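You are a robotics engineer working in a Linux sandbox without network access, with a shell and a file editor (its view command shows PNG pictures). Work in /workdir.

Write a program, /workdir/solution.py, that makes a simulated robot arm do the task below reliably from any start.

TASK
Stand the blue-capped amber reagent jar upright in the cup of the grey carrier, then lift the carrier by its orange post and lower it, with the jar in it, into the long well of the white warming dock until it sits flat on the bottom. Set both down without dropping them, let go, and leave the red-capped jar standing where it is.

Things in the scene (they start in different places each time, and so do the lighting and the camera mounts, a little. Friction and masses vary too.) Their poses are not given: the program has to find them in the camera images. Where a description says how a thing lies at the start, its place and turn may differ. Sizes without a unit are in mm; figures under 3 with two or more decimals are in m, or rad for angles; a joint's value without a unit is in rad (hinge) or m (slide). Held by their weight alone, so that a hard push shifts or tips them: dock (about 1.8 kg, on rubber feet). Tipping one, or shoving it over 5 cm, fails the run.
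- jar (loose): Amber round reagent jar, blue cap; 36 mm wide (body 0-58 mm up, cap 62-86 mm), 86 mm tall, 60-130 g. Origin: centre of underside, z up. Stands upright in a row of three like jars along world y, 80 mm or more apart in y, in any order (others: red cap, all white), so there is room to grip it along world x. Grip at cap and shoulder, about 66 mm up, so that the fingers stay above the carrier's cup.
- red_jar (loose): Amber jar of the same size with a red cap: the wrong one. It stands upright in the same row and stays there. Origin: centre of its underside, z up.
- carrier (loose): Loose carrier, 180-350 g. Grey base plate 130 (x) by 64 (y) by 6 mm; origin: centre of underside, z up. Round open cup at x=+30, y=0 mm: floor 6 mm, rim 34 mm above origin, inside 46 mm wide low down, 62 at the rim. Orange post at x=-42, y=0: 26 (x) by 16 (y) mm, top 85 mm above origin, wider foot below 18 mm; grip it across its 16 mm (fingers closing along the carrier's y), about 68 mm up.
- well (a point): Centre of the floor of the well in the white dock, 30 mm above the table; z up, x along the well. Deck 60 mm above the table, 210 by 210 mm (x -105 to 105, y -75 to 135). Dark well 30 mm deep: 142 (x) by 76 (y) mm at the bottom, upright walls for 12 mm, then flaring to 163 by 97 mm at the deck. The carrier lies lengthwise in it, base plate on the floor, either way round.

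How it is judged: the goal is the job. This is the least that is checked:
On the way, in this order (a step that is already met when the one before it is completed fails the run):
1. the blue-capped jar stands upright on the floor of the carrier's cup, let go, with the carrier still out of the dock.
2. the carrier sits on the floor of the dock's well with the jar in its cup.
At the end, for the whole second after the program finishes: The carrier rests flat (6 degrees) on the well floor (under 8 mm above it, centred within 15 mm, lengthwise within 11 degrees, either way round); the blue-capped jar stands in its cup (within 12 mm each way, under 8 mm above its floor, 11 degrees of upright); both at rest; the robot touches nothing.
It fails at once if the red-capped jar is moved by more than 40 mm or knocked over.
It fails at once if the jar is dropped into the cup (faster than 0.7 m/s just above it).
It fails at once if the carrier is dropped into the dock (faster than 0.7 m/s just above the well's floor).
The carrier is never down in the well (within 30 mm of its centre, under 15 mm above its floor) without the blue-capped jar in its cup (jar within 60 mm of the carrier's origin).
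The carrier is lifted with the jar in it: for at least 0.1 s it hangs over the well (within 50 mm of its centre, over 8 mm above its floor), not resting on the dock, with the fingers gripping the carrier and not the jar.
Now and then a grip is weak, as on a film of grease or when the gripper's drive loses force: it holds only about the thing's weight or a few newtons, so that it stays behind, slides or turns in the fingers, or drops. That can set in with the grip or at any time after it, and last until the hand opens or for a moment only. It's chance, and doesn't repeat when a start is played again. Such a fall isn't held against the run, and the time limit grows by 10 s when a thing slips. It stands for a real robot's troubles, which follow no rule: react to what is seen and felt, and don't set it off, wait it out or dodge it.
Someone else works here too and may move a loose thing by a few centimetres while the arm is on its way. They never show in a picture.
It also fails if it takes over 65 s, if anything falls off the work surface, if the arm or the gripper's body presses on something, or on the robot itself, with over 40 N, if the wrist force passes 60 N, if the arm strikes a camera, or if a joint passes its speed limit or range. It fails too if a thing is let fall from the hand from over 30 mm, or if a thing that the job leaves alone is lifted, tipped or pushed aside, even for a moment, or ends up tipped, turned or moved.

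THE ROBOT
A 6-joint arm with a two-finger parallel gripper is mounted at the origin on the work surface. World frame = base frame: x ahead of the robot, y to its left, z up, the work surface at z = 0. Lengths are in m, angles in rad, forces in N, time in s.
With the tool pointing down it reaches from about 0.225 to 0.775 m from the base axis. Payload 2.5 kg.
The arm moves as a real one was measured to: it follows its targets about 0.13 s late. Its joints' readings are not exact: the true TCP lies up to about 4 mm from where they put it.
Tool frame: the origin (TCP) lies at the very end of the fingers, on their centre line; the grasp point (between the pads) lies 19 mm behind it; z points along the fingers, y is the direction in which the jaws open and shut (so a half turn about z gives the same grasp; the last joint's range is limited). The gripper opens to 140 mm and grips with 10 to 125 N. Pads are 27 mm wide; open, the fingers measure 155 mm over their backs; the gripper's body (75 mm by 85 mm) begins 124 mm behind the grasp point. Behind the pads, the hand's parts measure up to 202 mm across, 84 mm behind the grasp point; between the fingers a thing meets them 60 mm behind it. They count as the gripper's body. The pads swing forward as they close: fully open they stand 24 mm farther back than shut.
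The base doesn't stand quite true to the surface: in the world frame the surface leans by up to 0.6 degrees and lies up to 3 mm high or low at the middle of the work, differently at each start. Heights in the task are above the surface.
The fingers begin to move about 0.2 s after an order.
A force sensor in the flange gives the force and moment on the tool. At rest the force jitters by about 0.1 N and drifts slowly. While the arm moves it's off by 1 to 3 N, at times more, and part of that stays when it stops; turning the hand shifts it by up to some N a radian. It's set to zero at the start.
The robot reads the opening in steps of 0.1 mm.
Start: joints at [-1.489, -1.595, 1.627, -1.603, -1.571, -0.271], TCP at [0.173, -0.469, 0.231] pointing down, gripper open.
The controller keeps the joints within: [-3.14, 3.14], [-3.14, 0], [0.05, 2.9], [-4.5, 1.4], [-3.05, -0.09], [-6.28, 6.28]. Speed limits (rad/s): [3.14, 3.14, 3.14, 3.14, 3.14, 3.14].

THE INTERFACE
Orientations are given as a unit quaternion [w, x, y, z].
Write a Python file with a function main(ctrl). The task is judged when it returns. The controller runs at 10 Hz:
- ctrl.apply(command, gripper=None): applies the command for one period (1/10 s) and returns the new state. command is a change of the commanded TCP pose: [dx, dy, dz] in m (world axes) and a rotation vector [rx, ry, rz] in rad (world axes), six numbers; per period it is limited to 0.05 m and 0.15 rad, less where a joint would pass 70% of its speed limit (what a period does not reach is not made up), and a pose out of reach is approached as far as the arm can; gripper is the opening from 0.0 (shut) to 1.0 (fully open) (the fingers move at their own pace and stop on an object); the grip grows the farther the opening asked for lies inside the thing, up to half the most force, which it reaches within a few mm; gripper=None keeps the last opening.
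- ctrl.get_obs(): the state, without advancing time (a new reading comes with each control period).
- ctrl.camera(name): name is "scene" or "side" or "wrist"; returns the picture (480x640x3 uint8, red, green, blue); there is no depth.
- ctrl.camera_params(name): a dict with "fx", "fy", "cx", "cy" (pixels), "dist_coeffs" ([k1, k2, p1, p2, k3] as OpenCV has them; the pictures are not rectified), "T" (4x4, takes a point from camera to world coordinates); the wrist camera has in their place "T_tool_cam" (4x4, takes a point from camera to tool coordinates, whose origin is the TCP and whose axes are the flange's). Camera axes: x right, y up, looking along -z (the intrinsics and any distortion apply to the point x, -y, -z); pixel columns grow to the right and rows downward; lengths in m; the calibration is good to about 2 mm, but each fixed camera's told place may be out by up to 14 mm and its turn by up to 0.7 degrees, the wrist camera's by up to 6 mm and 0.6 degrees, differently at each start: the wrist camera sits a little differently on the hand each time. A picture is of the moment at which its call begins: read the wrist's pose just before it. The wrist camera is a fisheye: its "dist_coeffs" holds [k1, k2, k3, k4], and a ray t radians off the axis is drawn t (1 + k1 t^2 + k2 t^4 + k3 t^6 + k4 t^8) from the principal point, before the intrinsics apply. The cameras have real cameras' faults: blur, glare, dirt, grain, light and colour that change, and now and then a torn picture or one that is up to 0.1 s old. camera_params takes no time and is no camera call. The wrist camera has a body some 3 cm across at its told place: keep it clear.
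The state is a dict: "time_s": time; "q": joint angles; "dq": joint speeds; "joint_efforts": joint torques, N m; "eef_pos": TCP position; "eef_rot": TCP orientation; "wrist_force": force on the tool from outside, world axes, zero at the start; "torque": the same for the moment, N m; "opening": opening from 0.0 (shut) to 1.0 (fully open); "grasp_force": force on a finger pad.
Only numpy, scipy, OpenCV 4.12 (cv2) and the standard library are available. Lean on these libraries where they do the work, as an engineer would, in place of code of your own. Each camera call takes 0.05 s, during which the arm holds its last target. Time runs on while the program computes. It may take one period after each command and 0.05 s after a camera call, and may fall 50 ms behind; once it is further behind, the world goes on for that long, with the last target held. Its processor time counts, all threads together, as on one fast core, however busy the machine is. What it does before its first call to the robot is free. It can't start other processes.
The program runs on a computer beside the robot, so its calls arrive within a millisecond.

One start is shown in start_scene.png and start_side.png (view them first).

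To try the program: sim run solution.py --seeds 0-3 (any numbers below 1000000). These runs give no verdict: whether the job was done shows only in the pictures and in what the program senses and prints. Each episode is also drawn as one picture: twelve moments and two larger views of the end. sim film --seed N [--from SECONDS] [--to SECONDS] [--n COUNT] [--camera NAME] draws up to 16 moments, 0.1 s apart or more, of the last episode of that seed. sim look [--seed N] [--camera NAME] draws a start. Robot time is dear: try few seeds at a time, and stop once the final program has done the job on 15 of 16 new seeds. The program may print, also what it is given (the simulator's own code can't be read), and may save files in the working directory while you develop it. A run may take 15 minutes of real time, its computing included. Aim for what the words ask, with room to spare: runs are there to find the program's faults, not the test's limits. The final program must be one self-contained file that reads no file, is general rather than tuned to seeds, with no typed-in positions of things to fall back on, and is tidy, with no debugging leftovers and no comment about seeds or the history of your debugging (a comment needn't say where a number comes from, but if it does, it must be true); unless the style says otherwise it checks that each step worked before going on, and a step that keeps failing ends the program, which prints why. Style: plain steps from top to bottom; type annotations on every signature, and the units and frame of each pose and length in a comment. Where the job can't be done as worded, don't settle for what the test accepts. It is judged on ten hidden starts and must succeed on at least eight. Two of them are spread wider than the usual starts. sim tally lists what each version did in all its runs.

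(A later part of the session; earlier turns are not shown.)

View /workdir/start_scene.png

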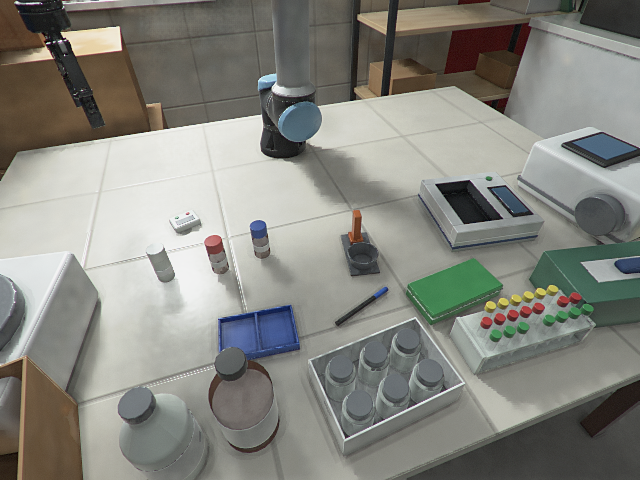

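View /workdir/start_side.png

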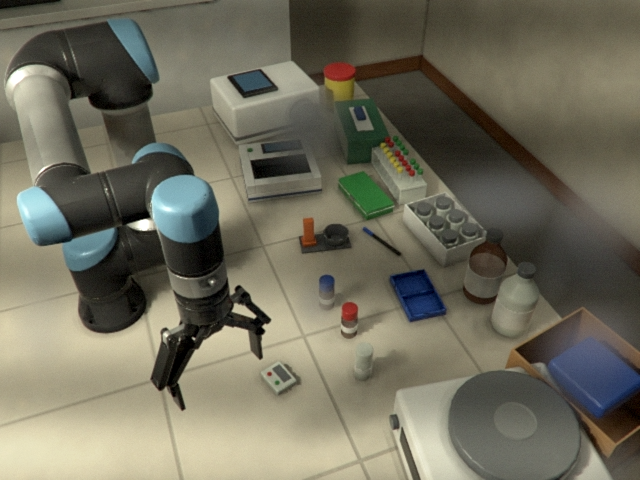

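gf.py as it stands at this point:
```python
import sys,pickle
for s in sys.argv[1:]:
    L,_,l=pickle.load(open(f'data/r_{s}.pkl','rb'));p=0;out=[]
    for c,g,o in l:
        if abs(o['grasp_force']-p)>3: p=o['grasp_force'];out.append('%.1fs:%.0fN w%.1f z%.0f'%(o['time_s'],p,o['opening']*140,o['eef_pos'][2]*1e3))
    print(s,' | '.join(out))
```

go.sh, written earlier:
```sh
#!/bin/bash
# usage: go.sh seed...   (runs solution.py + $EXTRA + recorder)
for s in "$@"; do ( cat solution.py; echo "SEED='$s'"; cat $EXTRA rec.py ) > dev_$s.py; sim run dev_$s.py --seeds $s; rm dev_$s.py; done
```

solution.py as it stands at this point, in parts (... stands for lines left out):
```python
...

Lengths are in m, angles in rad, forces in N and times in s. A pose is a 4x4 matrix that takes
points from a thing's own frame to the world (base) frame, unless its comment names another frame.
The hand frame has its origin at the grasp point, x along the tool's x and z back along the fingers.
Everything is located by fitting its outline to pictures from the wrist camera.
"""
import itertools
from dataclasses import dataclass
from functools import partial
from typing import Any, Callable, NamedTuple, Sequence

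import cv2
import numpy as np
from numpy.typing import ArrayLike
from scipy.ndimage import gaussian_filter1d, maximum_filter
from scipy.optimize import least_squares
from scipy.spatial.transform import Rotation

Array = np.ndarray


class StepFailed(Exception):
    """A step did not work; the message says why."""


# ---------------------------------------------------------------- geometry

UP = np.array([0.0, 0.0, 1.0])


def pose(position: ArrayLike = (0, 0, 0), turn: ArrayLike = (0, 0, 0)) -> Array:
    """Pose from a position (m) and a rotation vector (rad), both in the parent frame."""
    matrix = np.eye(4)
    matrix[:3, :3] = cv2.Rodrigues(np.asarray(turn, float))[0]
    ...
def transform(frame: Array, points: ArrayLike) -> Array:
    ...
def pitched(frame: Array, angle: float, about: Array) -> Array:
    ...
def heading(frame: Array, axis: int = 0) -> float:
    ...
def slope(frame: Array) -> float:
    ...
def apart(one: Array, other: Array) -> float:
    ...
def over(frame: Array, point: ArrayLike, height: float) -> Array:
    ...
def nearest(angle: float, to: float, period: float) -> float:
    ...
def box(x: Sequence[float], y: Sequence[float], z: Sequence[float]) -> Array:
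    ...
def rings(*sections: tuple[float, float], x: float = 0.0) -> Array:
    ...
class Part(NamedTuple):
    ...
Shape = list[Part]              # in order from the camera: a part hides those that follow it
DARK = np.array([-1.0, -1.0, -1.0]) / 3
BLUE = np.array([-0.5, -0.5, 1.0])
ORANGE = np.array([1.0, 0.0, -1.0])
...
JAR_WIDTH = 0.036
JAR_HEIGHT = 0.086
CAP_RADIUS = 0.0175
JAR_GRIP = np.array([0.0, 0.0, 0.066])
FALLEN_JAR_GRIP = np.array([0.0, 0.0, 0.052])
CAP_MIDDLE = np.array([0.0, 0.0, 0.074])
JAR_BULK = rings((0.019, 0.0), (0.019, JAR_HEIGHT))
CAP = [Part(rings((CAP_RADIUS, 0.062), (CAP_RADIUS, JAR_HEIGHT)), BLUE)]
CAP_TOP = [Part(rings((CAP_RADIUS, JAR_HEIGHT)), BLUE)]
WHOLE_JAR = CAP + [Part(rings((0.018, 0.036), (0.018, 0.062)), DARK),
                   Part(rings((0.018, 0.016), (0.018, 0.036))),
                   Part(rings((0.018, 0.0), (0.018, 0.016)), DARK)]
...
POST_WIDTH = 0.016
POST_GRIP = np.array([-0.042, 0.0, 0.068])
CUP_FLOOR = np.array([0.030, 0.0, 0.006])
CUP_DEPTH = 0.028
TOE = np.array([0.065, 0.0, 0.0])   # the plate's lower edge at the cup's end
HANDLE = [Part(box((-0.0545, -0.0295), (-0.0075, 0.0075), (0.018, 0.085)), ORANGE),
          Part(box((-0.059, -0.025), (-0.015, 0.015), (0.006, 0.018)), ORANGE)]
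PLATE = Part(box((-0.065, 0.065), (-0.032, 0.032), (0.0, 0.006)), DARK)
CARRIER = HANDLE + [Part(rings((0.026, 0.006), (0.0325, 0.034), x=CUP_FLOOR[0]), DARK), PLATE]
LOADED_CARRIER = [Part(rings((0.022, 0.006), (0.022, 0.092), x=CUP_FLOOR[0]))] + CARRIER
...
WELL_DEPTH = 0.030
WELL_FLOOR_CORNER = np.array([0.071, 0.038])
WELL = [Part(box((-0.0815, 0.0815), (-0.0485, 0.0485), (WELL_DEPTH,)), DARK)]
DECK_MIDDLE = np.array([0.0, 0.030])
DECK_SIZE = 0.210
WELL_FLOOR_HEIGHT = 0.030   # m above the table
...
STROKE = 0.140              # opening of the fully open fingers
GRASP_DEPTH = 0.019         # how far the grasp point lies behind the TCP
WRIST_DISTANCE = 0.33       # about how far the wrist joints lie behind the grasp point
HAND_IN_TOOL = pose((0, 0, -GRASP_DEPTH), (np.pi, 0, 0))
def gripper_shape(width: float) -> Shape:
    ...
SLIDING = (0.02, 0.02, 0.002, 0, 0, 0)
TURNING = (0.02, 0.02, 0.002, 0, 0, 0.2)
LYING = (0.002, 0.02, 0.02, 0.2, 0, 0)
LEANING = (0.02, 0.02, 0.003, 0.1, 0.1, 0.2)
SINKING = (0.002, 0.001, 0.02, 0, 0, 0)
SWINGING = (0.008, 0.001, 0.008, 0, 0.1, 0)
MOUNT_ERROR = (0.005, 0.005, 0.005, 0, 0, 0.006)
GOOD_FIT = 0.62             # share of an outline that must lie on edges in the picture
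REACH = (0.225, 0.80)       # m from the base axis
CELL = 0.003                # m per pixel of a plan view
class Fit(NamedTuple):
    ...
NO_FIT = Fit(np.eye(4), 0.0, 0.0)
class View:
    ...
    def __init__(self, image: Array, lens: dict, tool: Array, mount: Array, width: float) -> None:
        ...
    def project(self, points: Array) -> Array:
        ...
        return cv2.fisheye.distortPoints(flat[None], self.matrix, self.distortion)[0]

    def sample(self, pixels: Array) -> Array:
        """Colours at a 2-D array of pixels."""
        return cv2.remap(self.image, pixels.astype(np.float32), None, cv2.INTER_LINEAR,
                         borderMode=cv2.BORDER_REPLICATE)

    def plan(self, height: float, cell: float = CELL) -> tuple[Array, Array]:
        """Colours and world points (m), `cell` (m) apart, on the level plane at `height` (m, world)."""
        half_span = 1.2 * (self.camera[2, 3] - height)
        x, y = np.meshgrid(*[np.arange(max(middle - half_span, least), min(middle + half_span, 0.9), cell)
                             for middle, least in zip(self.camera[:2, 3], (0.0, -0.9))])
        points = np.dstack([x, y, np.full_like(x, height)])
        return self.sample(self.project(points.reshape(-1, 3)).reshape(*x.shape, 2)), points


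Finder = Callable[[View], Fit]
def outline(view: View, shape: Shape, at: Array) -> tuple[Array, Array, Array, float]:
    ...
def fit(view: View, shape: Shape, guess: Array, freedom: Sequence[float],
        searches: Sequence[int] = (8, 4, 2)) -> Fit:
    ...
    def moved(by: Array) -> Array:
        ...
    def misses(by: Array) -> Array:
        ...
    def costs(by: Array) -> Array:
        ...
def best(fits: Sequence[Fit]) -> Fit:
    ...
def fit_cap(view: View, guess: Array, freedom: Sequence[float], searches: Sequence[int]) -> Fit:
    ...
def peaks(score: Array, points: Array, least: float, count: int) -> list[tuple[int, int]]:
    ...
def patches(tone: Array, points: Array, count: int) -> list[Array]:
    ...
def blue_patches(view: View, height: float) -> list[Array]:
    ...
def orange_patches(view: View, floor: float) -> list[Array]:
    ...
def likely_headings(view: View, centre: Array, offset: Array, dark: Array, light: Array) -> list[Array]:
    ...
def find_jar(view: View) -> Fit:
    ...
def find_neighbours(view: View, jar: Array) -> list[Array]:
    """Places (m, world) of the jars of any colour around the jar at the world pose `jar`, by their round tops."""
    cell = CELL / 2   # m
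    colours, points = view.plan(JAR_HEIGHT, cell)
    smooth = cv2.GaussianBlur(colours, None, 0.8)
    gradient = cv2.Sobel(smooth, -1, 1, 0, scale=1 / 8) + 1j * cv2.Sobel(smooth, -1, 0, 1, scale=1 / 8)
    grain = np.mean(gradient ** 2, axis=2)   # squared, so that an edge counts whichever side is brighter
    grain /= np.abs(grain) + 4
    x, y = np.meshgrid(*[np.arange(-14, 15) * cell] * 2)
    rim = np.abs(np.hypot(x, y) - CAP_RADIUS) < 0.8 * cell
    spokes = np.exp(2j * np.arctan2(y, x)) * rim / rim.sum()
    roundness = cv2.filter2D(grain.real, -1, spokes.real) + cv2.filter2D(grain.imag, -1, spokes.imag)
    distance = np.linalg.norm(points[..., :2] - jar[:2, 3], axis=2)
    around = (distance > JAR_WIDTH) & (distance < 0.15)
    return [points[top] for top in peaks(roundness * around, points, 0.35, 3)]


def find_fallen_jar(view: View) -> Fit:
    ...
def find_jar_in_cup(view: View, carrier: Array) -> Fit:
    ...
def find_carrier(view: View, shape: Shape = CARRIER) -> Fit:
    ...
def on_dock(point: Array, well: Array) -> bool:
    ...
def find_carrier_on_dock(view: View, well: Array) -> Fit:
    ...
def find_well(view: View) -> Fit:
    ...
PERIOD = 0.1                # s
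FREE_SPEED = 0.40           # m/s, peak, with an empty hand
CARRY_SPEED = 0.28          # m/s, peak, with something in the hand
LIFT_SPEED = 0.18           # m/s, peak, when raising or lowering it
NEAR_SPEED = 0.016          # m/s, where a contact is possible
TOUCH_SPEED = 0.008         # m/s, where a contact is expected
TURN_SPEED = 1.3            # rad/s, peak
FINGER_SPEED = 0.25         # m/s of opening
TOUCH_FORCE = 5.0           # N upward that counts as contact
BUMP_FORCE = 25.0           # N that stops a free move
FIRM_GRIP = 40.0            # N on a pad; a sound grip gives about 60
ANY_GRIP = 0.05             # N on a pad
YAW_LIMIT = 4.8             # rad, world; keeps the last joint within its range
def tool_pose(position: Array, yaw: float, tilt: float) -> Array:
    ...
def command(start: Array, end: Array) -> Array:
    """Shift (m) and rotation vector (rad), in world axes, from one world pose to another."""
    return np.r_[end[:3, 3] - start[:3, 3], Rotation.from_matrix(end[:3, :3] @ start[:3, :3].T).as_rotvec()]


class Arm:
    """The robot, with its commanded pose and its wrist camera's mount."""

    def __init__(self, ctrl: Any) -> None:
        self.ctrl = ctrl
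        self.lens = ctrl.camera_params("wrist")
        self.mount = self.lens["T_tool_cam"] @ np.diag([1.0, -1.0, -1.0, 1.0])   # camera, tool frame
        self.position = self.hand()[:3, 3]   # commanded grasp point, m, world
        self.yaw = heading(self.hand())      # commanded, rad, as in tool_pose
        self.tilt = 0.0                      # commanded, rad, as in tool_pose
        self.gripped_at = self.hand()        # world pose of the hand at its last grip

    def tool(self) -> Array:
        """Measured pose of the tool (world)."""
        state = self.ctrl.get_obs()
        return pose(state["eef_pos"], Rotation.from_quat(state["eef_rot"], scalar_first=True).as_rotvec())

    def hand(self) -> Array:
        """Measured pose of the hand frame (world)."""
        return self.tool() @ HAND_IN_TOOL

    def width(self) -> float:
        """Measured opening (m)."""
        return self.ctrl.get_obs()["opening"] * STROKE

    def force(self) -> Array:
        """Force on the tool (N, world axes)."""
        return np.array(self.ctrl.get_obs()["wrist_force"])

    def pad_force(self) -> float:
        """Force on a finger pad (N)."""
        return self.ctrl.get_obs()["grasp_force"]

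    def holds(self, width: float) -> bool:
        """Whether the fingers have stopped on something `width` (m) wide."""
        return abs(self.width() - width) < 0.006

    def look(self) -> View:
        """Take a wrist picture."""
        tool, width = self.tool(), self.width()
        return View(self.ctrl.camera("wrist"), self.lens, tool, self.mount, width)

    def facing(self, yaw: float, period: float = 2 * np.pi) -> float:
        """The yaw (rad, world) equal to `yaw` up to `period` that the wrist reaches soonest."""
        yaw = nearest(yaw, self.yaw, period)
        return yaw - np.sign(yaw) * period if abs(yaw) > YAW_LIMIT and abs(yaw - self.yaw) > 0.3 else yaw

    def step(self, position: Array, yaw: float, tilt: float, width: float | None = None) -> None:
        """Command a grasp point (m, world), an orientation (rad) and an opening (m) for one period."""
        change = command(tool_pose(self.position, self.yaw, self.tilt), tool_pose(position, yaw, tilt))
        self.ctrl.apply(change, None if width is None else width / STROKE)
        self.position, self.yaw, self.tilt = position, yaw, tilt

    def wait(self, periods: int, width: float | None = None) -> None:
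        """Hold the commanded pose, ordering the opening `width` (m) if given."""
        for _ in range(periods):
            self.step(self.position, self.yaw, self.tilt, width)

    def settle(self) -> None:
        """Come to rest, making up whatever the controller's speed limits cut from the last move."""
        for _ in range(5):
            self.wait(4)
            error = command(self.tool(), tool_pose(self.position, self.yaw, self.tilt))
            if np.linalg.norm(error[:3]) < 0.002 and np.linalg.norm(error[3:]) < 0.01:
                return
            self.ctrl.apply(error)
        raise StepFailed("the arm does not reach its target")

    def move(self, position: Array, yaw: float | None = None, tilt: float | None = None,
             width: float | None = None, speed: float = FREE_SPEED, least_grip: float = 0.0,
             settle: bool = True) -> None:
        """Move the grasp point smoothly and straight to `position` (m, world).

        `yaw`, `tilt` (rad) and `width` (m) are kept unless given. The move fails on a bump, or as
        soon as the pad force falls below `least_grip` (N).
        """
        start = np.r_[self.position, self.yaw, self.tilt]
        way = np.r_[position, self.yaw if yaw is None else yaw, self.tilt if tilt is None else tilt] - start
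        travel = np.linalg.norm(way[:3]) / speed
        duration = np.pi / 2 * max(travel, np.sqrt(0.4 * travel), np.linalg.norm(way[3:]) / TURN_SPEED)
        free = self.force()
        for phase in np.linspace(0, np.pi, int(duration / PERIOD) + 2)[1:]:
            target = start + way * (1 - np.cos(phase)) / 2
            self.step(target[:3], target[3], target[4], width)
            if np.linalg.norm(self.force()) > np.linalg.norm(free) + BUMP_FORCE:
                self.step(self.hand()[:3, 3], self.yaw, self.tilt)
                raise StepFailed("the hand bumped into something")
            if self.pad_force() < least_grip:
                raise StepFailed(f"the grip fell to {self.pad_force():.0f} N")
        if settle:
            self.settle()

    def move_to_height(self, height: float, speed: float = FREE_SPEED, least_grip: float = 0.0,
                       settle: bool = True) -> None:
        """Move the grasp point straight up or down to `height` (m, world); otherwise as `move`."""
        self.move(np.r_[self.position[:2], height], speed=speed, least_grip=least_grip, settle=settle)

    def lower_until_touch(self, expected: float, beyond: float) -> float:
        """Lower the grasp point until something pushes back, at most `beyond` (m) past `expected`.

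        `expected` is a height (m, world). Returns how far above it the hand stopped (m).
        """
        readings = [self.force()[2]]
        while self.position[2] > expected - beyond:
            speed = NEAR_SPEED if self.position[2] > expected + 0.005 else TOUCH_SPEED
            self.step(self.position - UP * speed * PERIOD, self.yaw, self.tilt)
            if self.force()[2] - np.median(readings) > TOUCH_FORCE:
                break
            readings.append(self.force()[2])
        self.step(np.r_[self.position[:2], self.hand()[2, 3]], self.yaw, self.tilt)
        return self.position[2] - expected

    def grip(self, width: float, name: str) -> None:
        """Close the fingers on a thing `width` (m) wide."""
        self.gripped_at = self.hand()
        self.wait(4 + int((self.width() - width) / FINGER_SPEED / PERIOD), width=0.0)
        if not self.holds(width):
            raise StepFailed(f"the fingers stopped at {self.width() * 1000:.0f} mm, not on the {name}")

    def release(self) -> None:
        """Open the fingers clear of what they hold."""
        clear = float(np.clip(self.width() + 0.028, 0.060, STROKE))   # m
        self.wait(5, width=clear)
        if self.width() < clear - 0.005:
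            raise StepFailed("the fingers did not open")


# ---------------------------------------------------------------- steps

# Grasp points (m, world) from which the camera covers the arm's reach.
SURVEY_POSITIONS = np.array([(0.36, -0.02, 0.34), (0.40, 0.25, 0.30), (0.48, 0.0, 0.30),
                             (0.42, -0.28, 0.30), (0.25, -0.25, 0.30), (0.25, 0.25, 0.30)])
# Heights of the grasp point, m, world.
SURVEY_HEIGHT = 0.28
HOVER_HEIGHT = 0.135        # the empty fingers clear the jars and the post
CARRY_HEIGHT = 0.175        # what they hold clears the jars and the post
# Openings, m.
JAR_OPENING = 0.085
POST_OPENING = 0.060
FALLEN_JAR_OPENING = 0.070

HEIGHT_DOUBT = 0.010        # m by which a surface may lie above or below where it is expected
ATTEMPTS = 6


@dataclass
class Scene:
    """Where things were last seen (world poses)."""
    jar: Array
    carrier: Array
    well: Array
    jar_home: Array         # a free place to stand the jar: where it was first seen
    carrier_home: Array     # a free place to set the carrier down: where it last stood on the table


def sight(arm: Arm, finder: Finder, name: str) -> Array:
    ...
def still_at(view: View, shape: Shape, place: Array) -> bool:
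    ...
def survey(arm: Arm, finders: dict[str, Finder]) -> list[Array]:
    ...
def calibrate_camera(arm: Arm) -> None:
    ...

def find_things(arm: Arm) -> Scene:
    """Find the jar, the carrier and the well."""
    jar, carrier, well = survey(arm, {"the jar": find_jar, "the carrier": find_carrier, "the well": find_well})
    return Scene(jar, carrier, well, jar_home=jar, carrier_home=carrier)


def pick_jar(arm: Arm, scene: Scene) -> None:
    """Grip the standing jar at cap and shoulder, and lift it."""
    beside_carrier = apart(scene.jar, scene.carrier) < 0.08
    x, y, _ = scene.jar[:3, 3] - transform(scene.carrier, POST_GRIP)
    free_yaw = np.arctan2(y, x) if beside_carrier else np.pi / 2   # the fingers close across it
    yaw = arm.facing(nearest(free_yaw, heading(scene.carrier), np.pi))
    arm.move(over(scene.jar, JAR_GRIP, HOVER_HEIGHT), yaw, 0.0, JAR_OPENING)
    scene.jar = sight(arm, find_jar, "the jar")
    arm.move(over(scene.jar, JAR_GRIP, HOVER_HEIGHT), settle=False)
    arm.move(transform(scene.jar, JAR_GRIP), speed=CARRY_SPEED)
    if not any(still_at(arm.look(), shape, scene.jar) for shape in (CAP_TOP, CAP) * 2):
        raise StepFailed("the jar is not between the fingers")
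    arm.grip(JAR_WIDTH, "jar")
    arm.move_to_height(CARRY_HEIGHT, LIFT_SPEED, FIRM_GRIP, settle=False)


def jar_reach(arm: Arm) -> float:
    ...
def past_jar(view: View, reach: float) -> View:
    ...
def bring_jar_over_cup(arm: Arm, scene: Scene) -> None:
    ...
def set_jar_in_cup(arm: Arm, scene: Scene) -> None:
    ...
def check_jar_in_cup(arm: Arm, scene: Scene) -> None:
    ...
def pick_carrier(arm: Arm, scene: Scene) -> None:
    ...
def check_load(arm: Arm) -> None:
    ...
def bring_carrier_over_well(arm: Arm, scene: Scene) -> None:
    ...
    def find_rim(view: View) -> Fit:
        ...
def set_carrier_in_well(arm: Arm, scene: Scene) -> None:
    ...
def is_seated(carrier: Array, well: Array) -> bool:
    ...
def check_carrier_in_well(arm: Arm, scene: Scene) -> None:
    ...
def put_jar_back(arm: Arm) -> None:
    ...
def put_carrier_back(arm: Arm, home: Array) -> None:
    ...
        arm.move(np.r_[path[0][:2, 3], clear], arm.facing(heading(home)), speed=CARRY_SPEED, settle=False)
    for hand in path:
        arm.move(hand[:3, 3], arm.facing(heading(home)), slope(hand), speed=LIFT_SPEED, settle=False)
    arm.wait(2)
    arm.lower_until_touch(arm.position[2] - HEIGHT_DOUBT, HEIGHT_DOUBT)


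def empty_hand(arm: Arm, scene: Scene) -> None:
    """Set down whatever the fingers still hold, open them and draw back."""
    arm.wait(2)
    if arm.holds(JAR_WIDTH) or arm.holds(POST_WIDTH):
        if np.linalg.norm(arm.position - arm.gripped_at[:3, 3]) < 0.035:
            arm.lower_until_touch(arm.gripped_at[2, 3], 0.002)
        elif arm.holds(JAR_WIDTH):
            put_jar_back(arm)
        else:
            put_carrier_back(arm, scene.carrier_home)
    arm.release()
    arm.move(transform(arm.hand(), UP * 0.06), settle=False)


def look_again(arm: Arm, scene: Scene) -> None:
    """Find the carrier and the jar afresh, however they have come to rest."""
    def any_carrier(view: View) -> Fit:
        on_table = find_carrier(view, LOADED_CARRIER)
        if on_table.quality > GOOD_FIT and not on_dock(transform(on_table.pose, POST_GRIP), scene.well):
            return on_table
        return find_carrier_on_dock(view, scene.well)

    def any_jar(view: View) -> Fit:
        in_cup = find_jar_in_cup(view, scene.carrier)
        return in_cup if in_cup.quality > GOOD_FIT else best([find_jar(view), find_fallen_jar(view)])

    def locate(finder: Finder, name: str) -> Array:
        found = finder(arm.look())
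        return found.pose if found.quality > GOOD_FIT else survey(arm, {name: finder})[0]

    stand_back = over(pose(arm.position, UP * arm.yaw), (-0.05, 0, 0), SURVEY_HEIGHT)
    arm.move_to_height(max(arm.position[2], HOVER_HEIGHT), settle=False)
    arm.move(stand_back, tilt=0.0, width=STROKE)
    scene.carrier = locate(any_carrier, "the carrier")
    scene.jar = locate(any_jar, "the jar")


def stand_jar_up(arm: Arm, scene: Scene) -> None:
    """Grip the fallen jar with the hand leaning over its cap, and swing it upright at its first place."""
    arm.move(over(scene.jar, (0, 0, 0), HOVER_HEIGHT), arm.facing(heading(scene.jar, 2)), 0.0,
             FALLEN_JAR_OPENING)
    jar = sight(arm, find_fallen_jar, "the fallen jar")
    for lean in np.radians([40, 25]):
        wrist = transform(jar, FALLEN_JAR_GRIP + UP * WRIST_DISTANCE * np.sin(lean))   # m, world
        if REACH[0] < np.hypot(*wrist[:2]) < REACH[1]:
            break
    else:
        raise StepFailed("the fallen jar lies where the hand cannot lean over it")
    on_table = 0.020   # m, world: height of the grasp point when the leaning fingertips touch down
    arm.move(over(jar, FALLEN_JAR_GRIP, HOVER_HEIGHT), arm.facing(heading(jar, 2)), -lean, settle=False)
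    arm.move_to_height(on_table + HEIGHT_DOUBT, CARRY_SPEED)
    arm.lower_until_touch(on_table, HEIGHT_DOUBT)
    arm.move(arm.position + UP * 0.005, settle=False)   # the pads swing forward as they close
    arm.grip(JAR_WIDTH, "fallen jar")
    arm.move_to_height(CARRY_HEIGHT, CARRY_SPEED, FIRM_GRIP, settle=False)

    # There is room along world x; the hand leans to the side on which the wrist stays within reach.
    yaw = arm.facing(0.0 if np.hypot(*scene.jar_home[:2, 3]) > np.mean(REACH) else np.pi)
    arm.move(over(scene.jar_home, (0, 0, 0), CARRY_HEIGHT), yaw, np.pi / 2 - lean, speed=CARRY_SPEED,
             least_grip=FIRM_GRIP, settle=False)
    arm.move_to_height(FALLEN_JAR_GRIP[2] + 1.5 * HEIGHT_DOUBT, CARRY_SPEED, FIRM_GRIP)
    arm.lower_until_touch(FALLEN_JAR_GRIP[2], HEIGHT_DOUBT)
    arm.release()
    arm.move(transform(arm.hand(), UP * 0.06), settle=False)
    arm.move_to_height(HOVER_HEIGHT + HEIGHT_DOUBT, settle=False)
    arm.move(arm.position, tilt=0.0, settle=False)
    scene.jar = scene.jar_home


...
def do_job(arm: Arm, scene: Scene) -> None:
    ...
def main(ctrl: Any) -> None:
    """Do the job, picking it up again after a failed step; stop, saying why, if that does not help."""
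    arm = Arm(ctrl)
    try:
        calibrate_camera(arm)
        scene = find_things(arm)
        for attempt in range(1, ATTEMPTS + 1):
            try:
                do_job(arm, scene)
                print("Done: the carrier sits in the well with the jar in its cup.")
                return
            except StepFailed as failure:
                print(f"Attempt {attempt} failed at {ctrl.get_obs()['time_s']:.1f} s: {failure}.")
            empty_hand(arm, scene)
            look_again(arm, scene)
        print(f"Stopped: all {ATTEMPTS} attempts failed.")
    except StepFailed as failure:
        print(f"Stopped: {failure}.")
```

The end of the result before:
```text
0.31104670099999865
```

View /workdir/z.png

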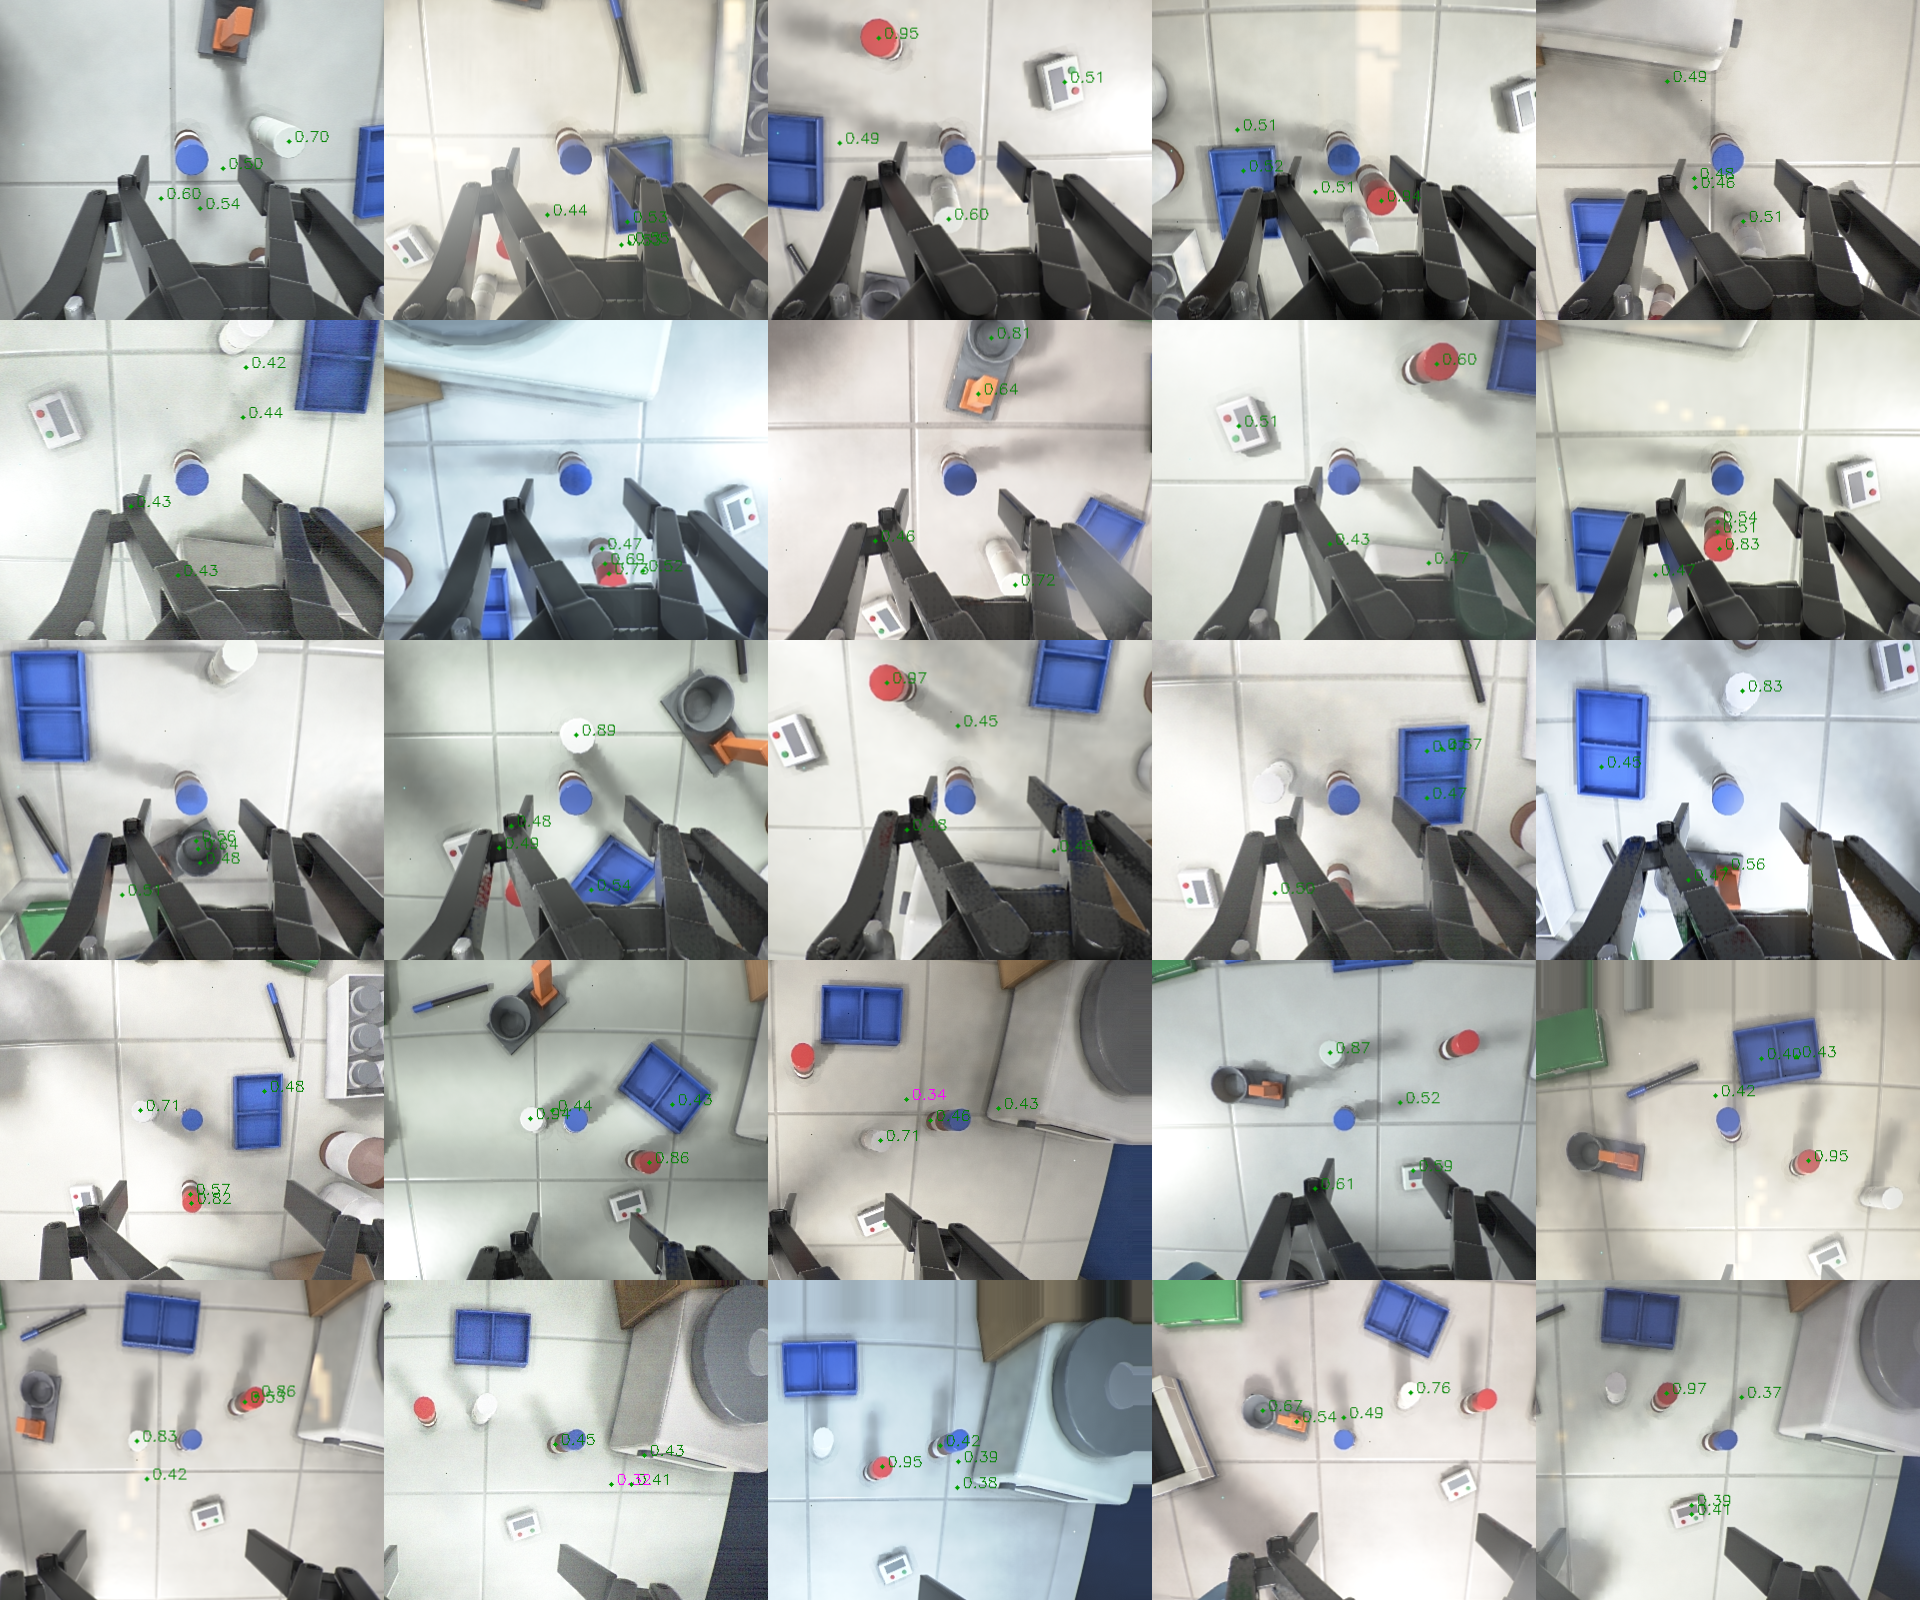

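```bash
cd /workdir; python3 - <<'E'
s=open('solution.py').read()
def R(a,b):
    global s
    assert s.count(a)==1,(s.count(a),a)
    s=s.replace(a,b)
R('''    """A step did not work; the message says why."""
''','''    """A step did not work; the message says why."""


class WeakGrip(StepFailed):
    """The force on the pads fell while something was being carried."""
''')
R('''    def plan(self, height: float, cell: float = CELL) -> tuple[Array, Array]:
        """Colours and world points (m), `cell` (m) apart, on the level plane at `height` (m, world)."""
        half_span = 1.2 * (self.camera[2, 3] - height)
''','''    def plan(self, height: float, cell: float = CELL, spread: float = 1.2) -> tuple[Array, Array]:
        """Colours and world points (m), `cell` (m) apart, on the level plane at `height` (m, world).

        They extend `spread` times the camera's height over that plane to each side of the camera.
        """
        half_span = spread * (self.camera[2, 3] - height)
''')
R("view.plan(JAR_HEIGHT, cell)","view.plan(JAR_HEIGHT, cell, spread=0.7)")
R("(distance < 0.15)","(distance < 0.13)")
R("points, 0.35, 3)","points, 0.55, 4)")
R("from dataclasses import dataclass","from dataclasses import dataclass, field")
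R('''where it last stood on the table
''','''where it last stood on the table
    neighbours: list[Array] = field(default_factory=list)   # tops of the other jars, m, world
''')
R("JAR_OPENING = 0.085","JAR_OPENING = 0.064")
R("FALLEN_JAR_OPENING = 0.070\n","")
R(''' 0.0,
             FALLEN_JAR_OPENING)''',''' 0.0, JAR_OPENING)''')
R("HOVER_HEIGHT = 0.135 ","LOOKOUT_HEIGHT = 0.20       # the camera sees a jar and its neighbours\nHOVER_HEIGHT = 0.135 ")
a=s.index("def pick_jar");b=s.index("    arm.move(transform(scene.jar, JAR_GRIP), speed")
s=s[:a]+'''def roomiest(place: Array, yaws: Sequence[float], footprint: Array, scene: Scene) -> float:
    """The first of `yaws` (rad, world) at which the hand, over the world pose `place`, has room enough.

    If none leaves room enough to the other jars and the post, the one that leaves most.
    """
    enough = 0.020   # m
    obstacles = np.array(scene.neighbours + [transform(scene.carrier, POST_GRIP)])   # m, world

    def room(yaw: float) -> float:
        local = transform(np.linalg.inv(pose(place[:3, 3], UP * yaw)), obstacles)[:, :2]
        return min(enough, np.linalg.norm(local - local.clip(*footprint), axis=1).min() - JAR_WIDTH / 2)

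    return max(yaws, key=room)


def pick_jar(arm: Arm, scene: Scene) -> None:
    """Grip the standing jar at cap and shoulder, along world x unless something is in the way, and lift it."""
    yaw = arm.facing(nearest(np.pi / 2, heading(scene.carrier), np.pi))
    lookout = over(pose(scene.jar[:3, 3], UP * yaw), (-0.09, 0, 0), LOOKOUT_HEIGHT)   # camera over the jar
    arm.move(lookout, yaw, 0.0, STROKE)
    scene.jar = sight(arm, find_jar, "the jar")
    scene.neighbours += find_neighbours(arm.look(), scene.jar)
    yaws = yaw + np.radians(sorted(range(-80, 91, 10), key=abs))
    arm.move(over(scene.jar, JAR_GRIP, HOVER_HEIGHT), roomiest(scene.jar, yaws, UPRIGHT_HAND, scene),
             width=JAR_OPENING)
    scene.jar = sight(arm, find_jar, "the jar")
    arm.move(over(scene.jar, JAR_GRIP, HOVER_HEIGHT), roomiest(scene.jar, [arm.yaw, *yaws], UPRIGHT_HAND, scene),
             settle=False)
'''+s[b:]
R('''HEIGHT_DOUBT = 0.010 ''','''# Least and greatest x, y (m, level axes at the grasp point) of the hand's parts about as low as a jar's top.
UPRIGHT_HAND = np.array([(-0.018, -0.075), (0.018, 0.075)])
LEANING_HAND = np.array([(-0.110, -0.060), (0.025, 0.060)])

HEIGHT_DOUBT = 0.010 ''')
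R("POST_OPENING = 0.060\n\n","POST_OPENING = 0.060\n")
R("ATTEMPTS = 6","ATTEMPTS = 7")
R('''raise StepFailed(f"the grip fell''','''raise WeakGrip(f"the grip fell''')
R('''    # There is room along world x; the hand leans to the side on which the wrist stays within reach.
    yaw = arm.facing(0.0 if np.hypot(*scene.jar_home[:2, 3]) > np.mean(REACH) else np.pi)
''','''    yaws = [yaw for yaw in arm.yaw + np.radians(sorted(range(-165, 181, 15), key=abs))
            if can_lean(scene.jar_home[:3, 3], yaw, np.pi / 2 - lean)]
    yaw = arm.facing(roomiest(scene.jar_home, yaws, LEANING_HAND, scene))
''')
R('''        wrist = transform(jar, FALLEN_JAR_GRIP + UP * WRIST_DISTANCE * np.sin(lean))   # m, world
        if REACH[0] < np.hypot(*wrist[:2]) < REACH[1]:
''','''        if can_lean(transform(jar, FALLEN_JAR_GRIP), heading(jar, 2), -lean):
''')
R('''def stand_jar_up(''','''def can_lean(position: Array, yaw: float, tilt: float) -> bool:
    """Whether the wrist stays within reach for a hand pose given as for `tool_pose` (m, rad, world)."""
    wrist = transform(tool_pose(position, yaw, tilt) @ HAND_IN_TOOL, UP * WRIST_DISTANCE)   # m, world
    return REACH[0] < np.hypot(*wrist[:2]) < REACH[1] - 0.03


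def stand_jar_up(''')
R('''def empty_hand(arm: Arm, scene: Scene) -> None:
    """Set down whatever the fingers still hold, open them and draw back."""
    arm.wait(2)
    if arm.holds(JAR_WIDTH) or arm.holds(POST_WIDTH):
''','''def empty_hand(arm: Arm, scene: Scene) -> bool:
    """Put back whatever the fingers still hold, open them and draw back; True if they held something."""
    arm.wait(3)
    held = arm.holds(JAR_WIDTH) or arm.holds(POST_WIDTH)
    if held:
''')
R('''            put_carrier_back(arm, scene.carrier_home)
    arm.release()
    arm.move(transform(arm.hand(), UP * 0.06), settle=False)
''','''            put_carrier_back(arm, scene.carrier_home)
            scene.carrier, scene.jar = scene.carrier_home, scene.carrier_home @ pose(CUP_FLOOR)
    arm.release()
    arm.move(transform(arm.hand(), UP * 0.06), settle=False)
    arm.move_to_height(max(arm.position[2], HOVER_HEIGHT), settle=False)
    return held
''')
R('''    arm.move_to_height(max(arm.position[2], HOVER_HEIGHT), settle=False)
    arm.move(stand_back''','''    arm.move(stand_back''')
R('''            empty_hand(arm, scene)
            look_again(arm, scene)
''','''                put_back = empty_hand(arm, scene)
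                if not (put_back and isinstance(failure, WeakGrip)):
                    look_again(arm, scene)
''')
open('solution.py','w').write(s)
E
cat > fault.py <<'E'

# ---- development only: fake a slip. FAULT=(width of thing, periods after grip, opening in m, periods it lasts)
class _Fault:
    def __init__(s,c): s.c=c;s.g=1.;s.n=0;s.on=0;s.done=False
    def __getattr__(s,k): return getattr(s.c,k)
    def apply(s,cmd,gripper=None):
        if gripper is not None: s.g=gripper
        o=s.c.get_obs();w,after,op,dur=FAULT;g=s.g
        if not s.done:
            if s.g==0 and (s.on or (o['grasp_force']>40 and abs(o['opening']*.14-w)<.006)): s.n+=1
            elif s.on: s.done=True
            else: s.n=0
            if s.n>after and not s.done:
                s.on+=1
                if s.on<=dur: g=op/.14
        return s.c.apply(cmd,g)
_m0=main
def main(ctrl): _m0(_Fault(ctrl))
E
f(){ echo "FAULT=$2" > ft.py; EXTRA="ft.py fault.py" ./go.sh $1 | grep -v "^1 run"; python3 gf.py $1; }; declare -f f > f.sh
f 113 "(.036,16,.045,3)"; f 139 "(.016,14,.0158,999)"
```

```text
seed 113: stopped at 29.36 s: the arm or the gripper's body pressed on something with over 40 N (29.36 s, 1.57 s of it while the program computed)
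  peaks (forces smoothed over 0.04 s; joint_speed as a share of its limit): {'wrist_N': 21.83, 'joint_speed': 0.45}
  printed:
    Attempt 1 failed at 10.0 s: the grip fell to 0 N.
seed 113 drawn, picture: /workdir/pics/film_22_113.png
seed 139: stopped at 75.00 s: out of time (75.0 s, 2.23 s of it while the program computed)
  peaks (forces smoothed over 0.04 s; joint_speed as a share of its limit): {'wrist_N': 21.66, 'joint_speed': 0.57}
  printed:
    Attempt 1 failed at 8.4 s: the grip fell to 34 N.
    Attempt 2 failed at 26.9 s: the grip fell to 5 N.
    Attempt 3 failed at 35.8 s: the jar in the cup was not seen.
seed 139 drawn, picture: /workdir/pics/film_23_139.png
Traceback (most recent call last):
  File "/workdir/gf.py", line 3, in <module>
    L,_,l=pickle.load(open(f'data/r_{s}.pkl','rb'));p=0;out=[]
                      ~~~~^^^^^^^^^^^^^^^^^^^^^^^^
FileNotFoundError: [Errno 2] No such file or directory: 'data/r_113.pkl'
Traceback (most recent call last):
  File "/workdir/gf.py", line 3, in <module>
    L,_,l=pickle.load(open(f'data/r_{s}.pkl','rb'));p=0;out=[]
                      ~~~~^^^^^^^^^^^^^^^^^^^^^^^^
FileNotFoundError: [Errno 2] No such file or directory: 'data/r_139.pkl'
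```

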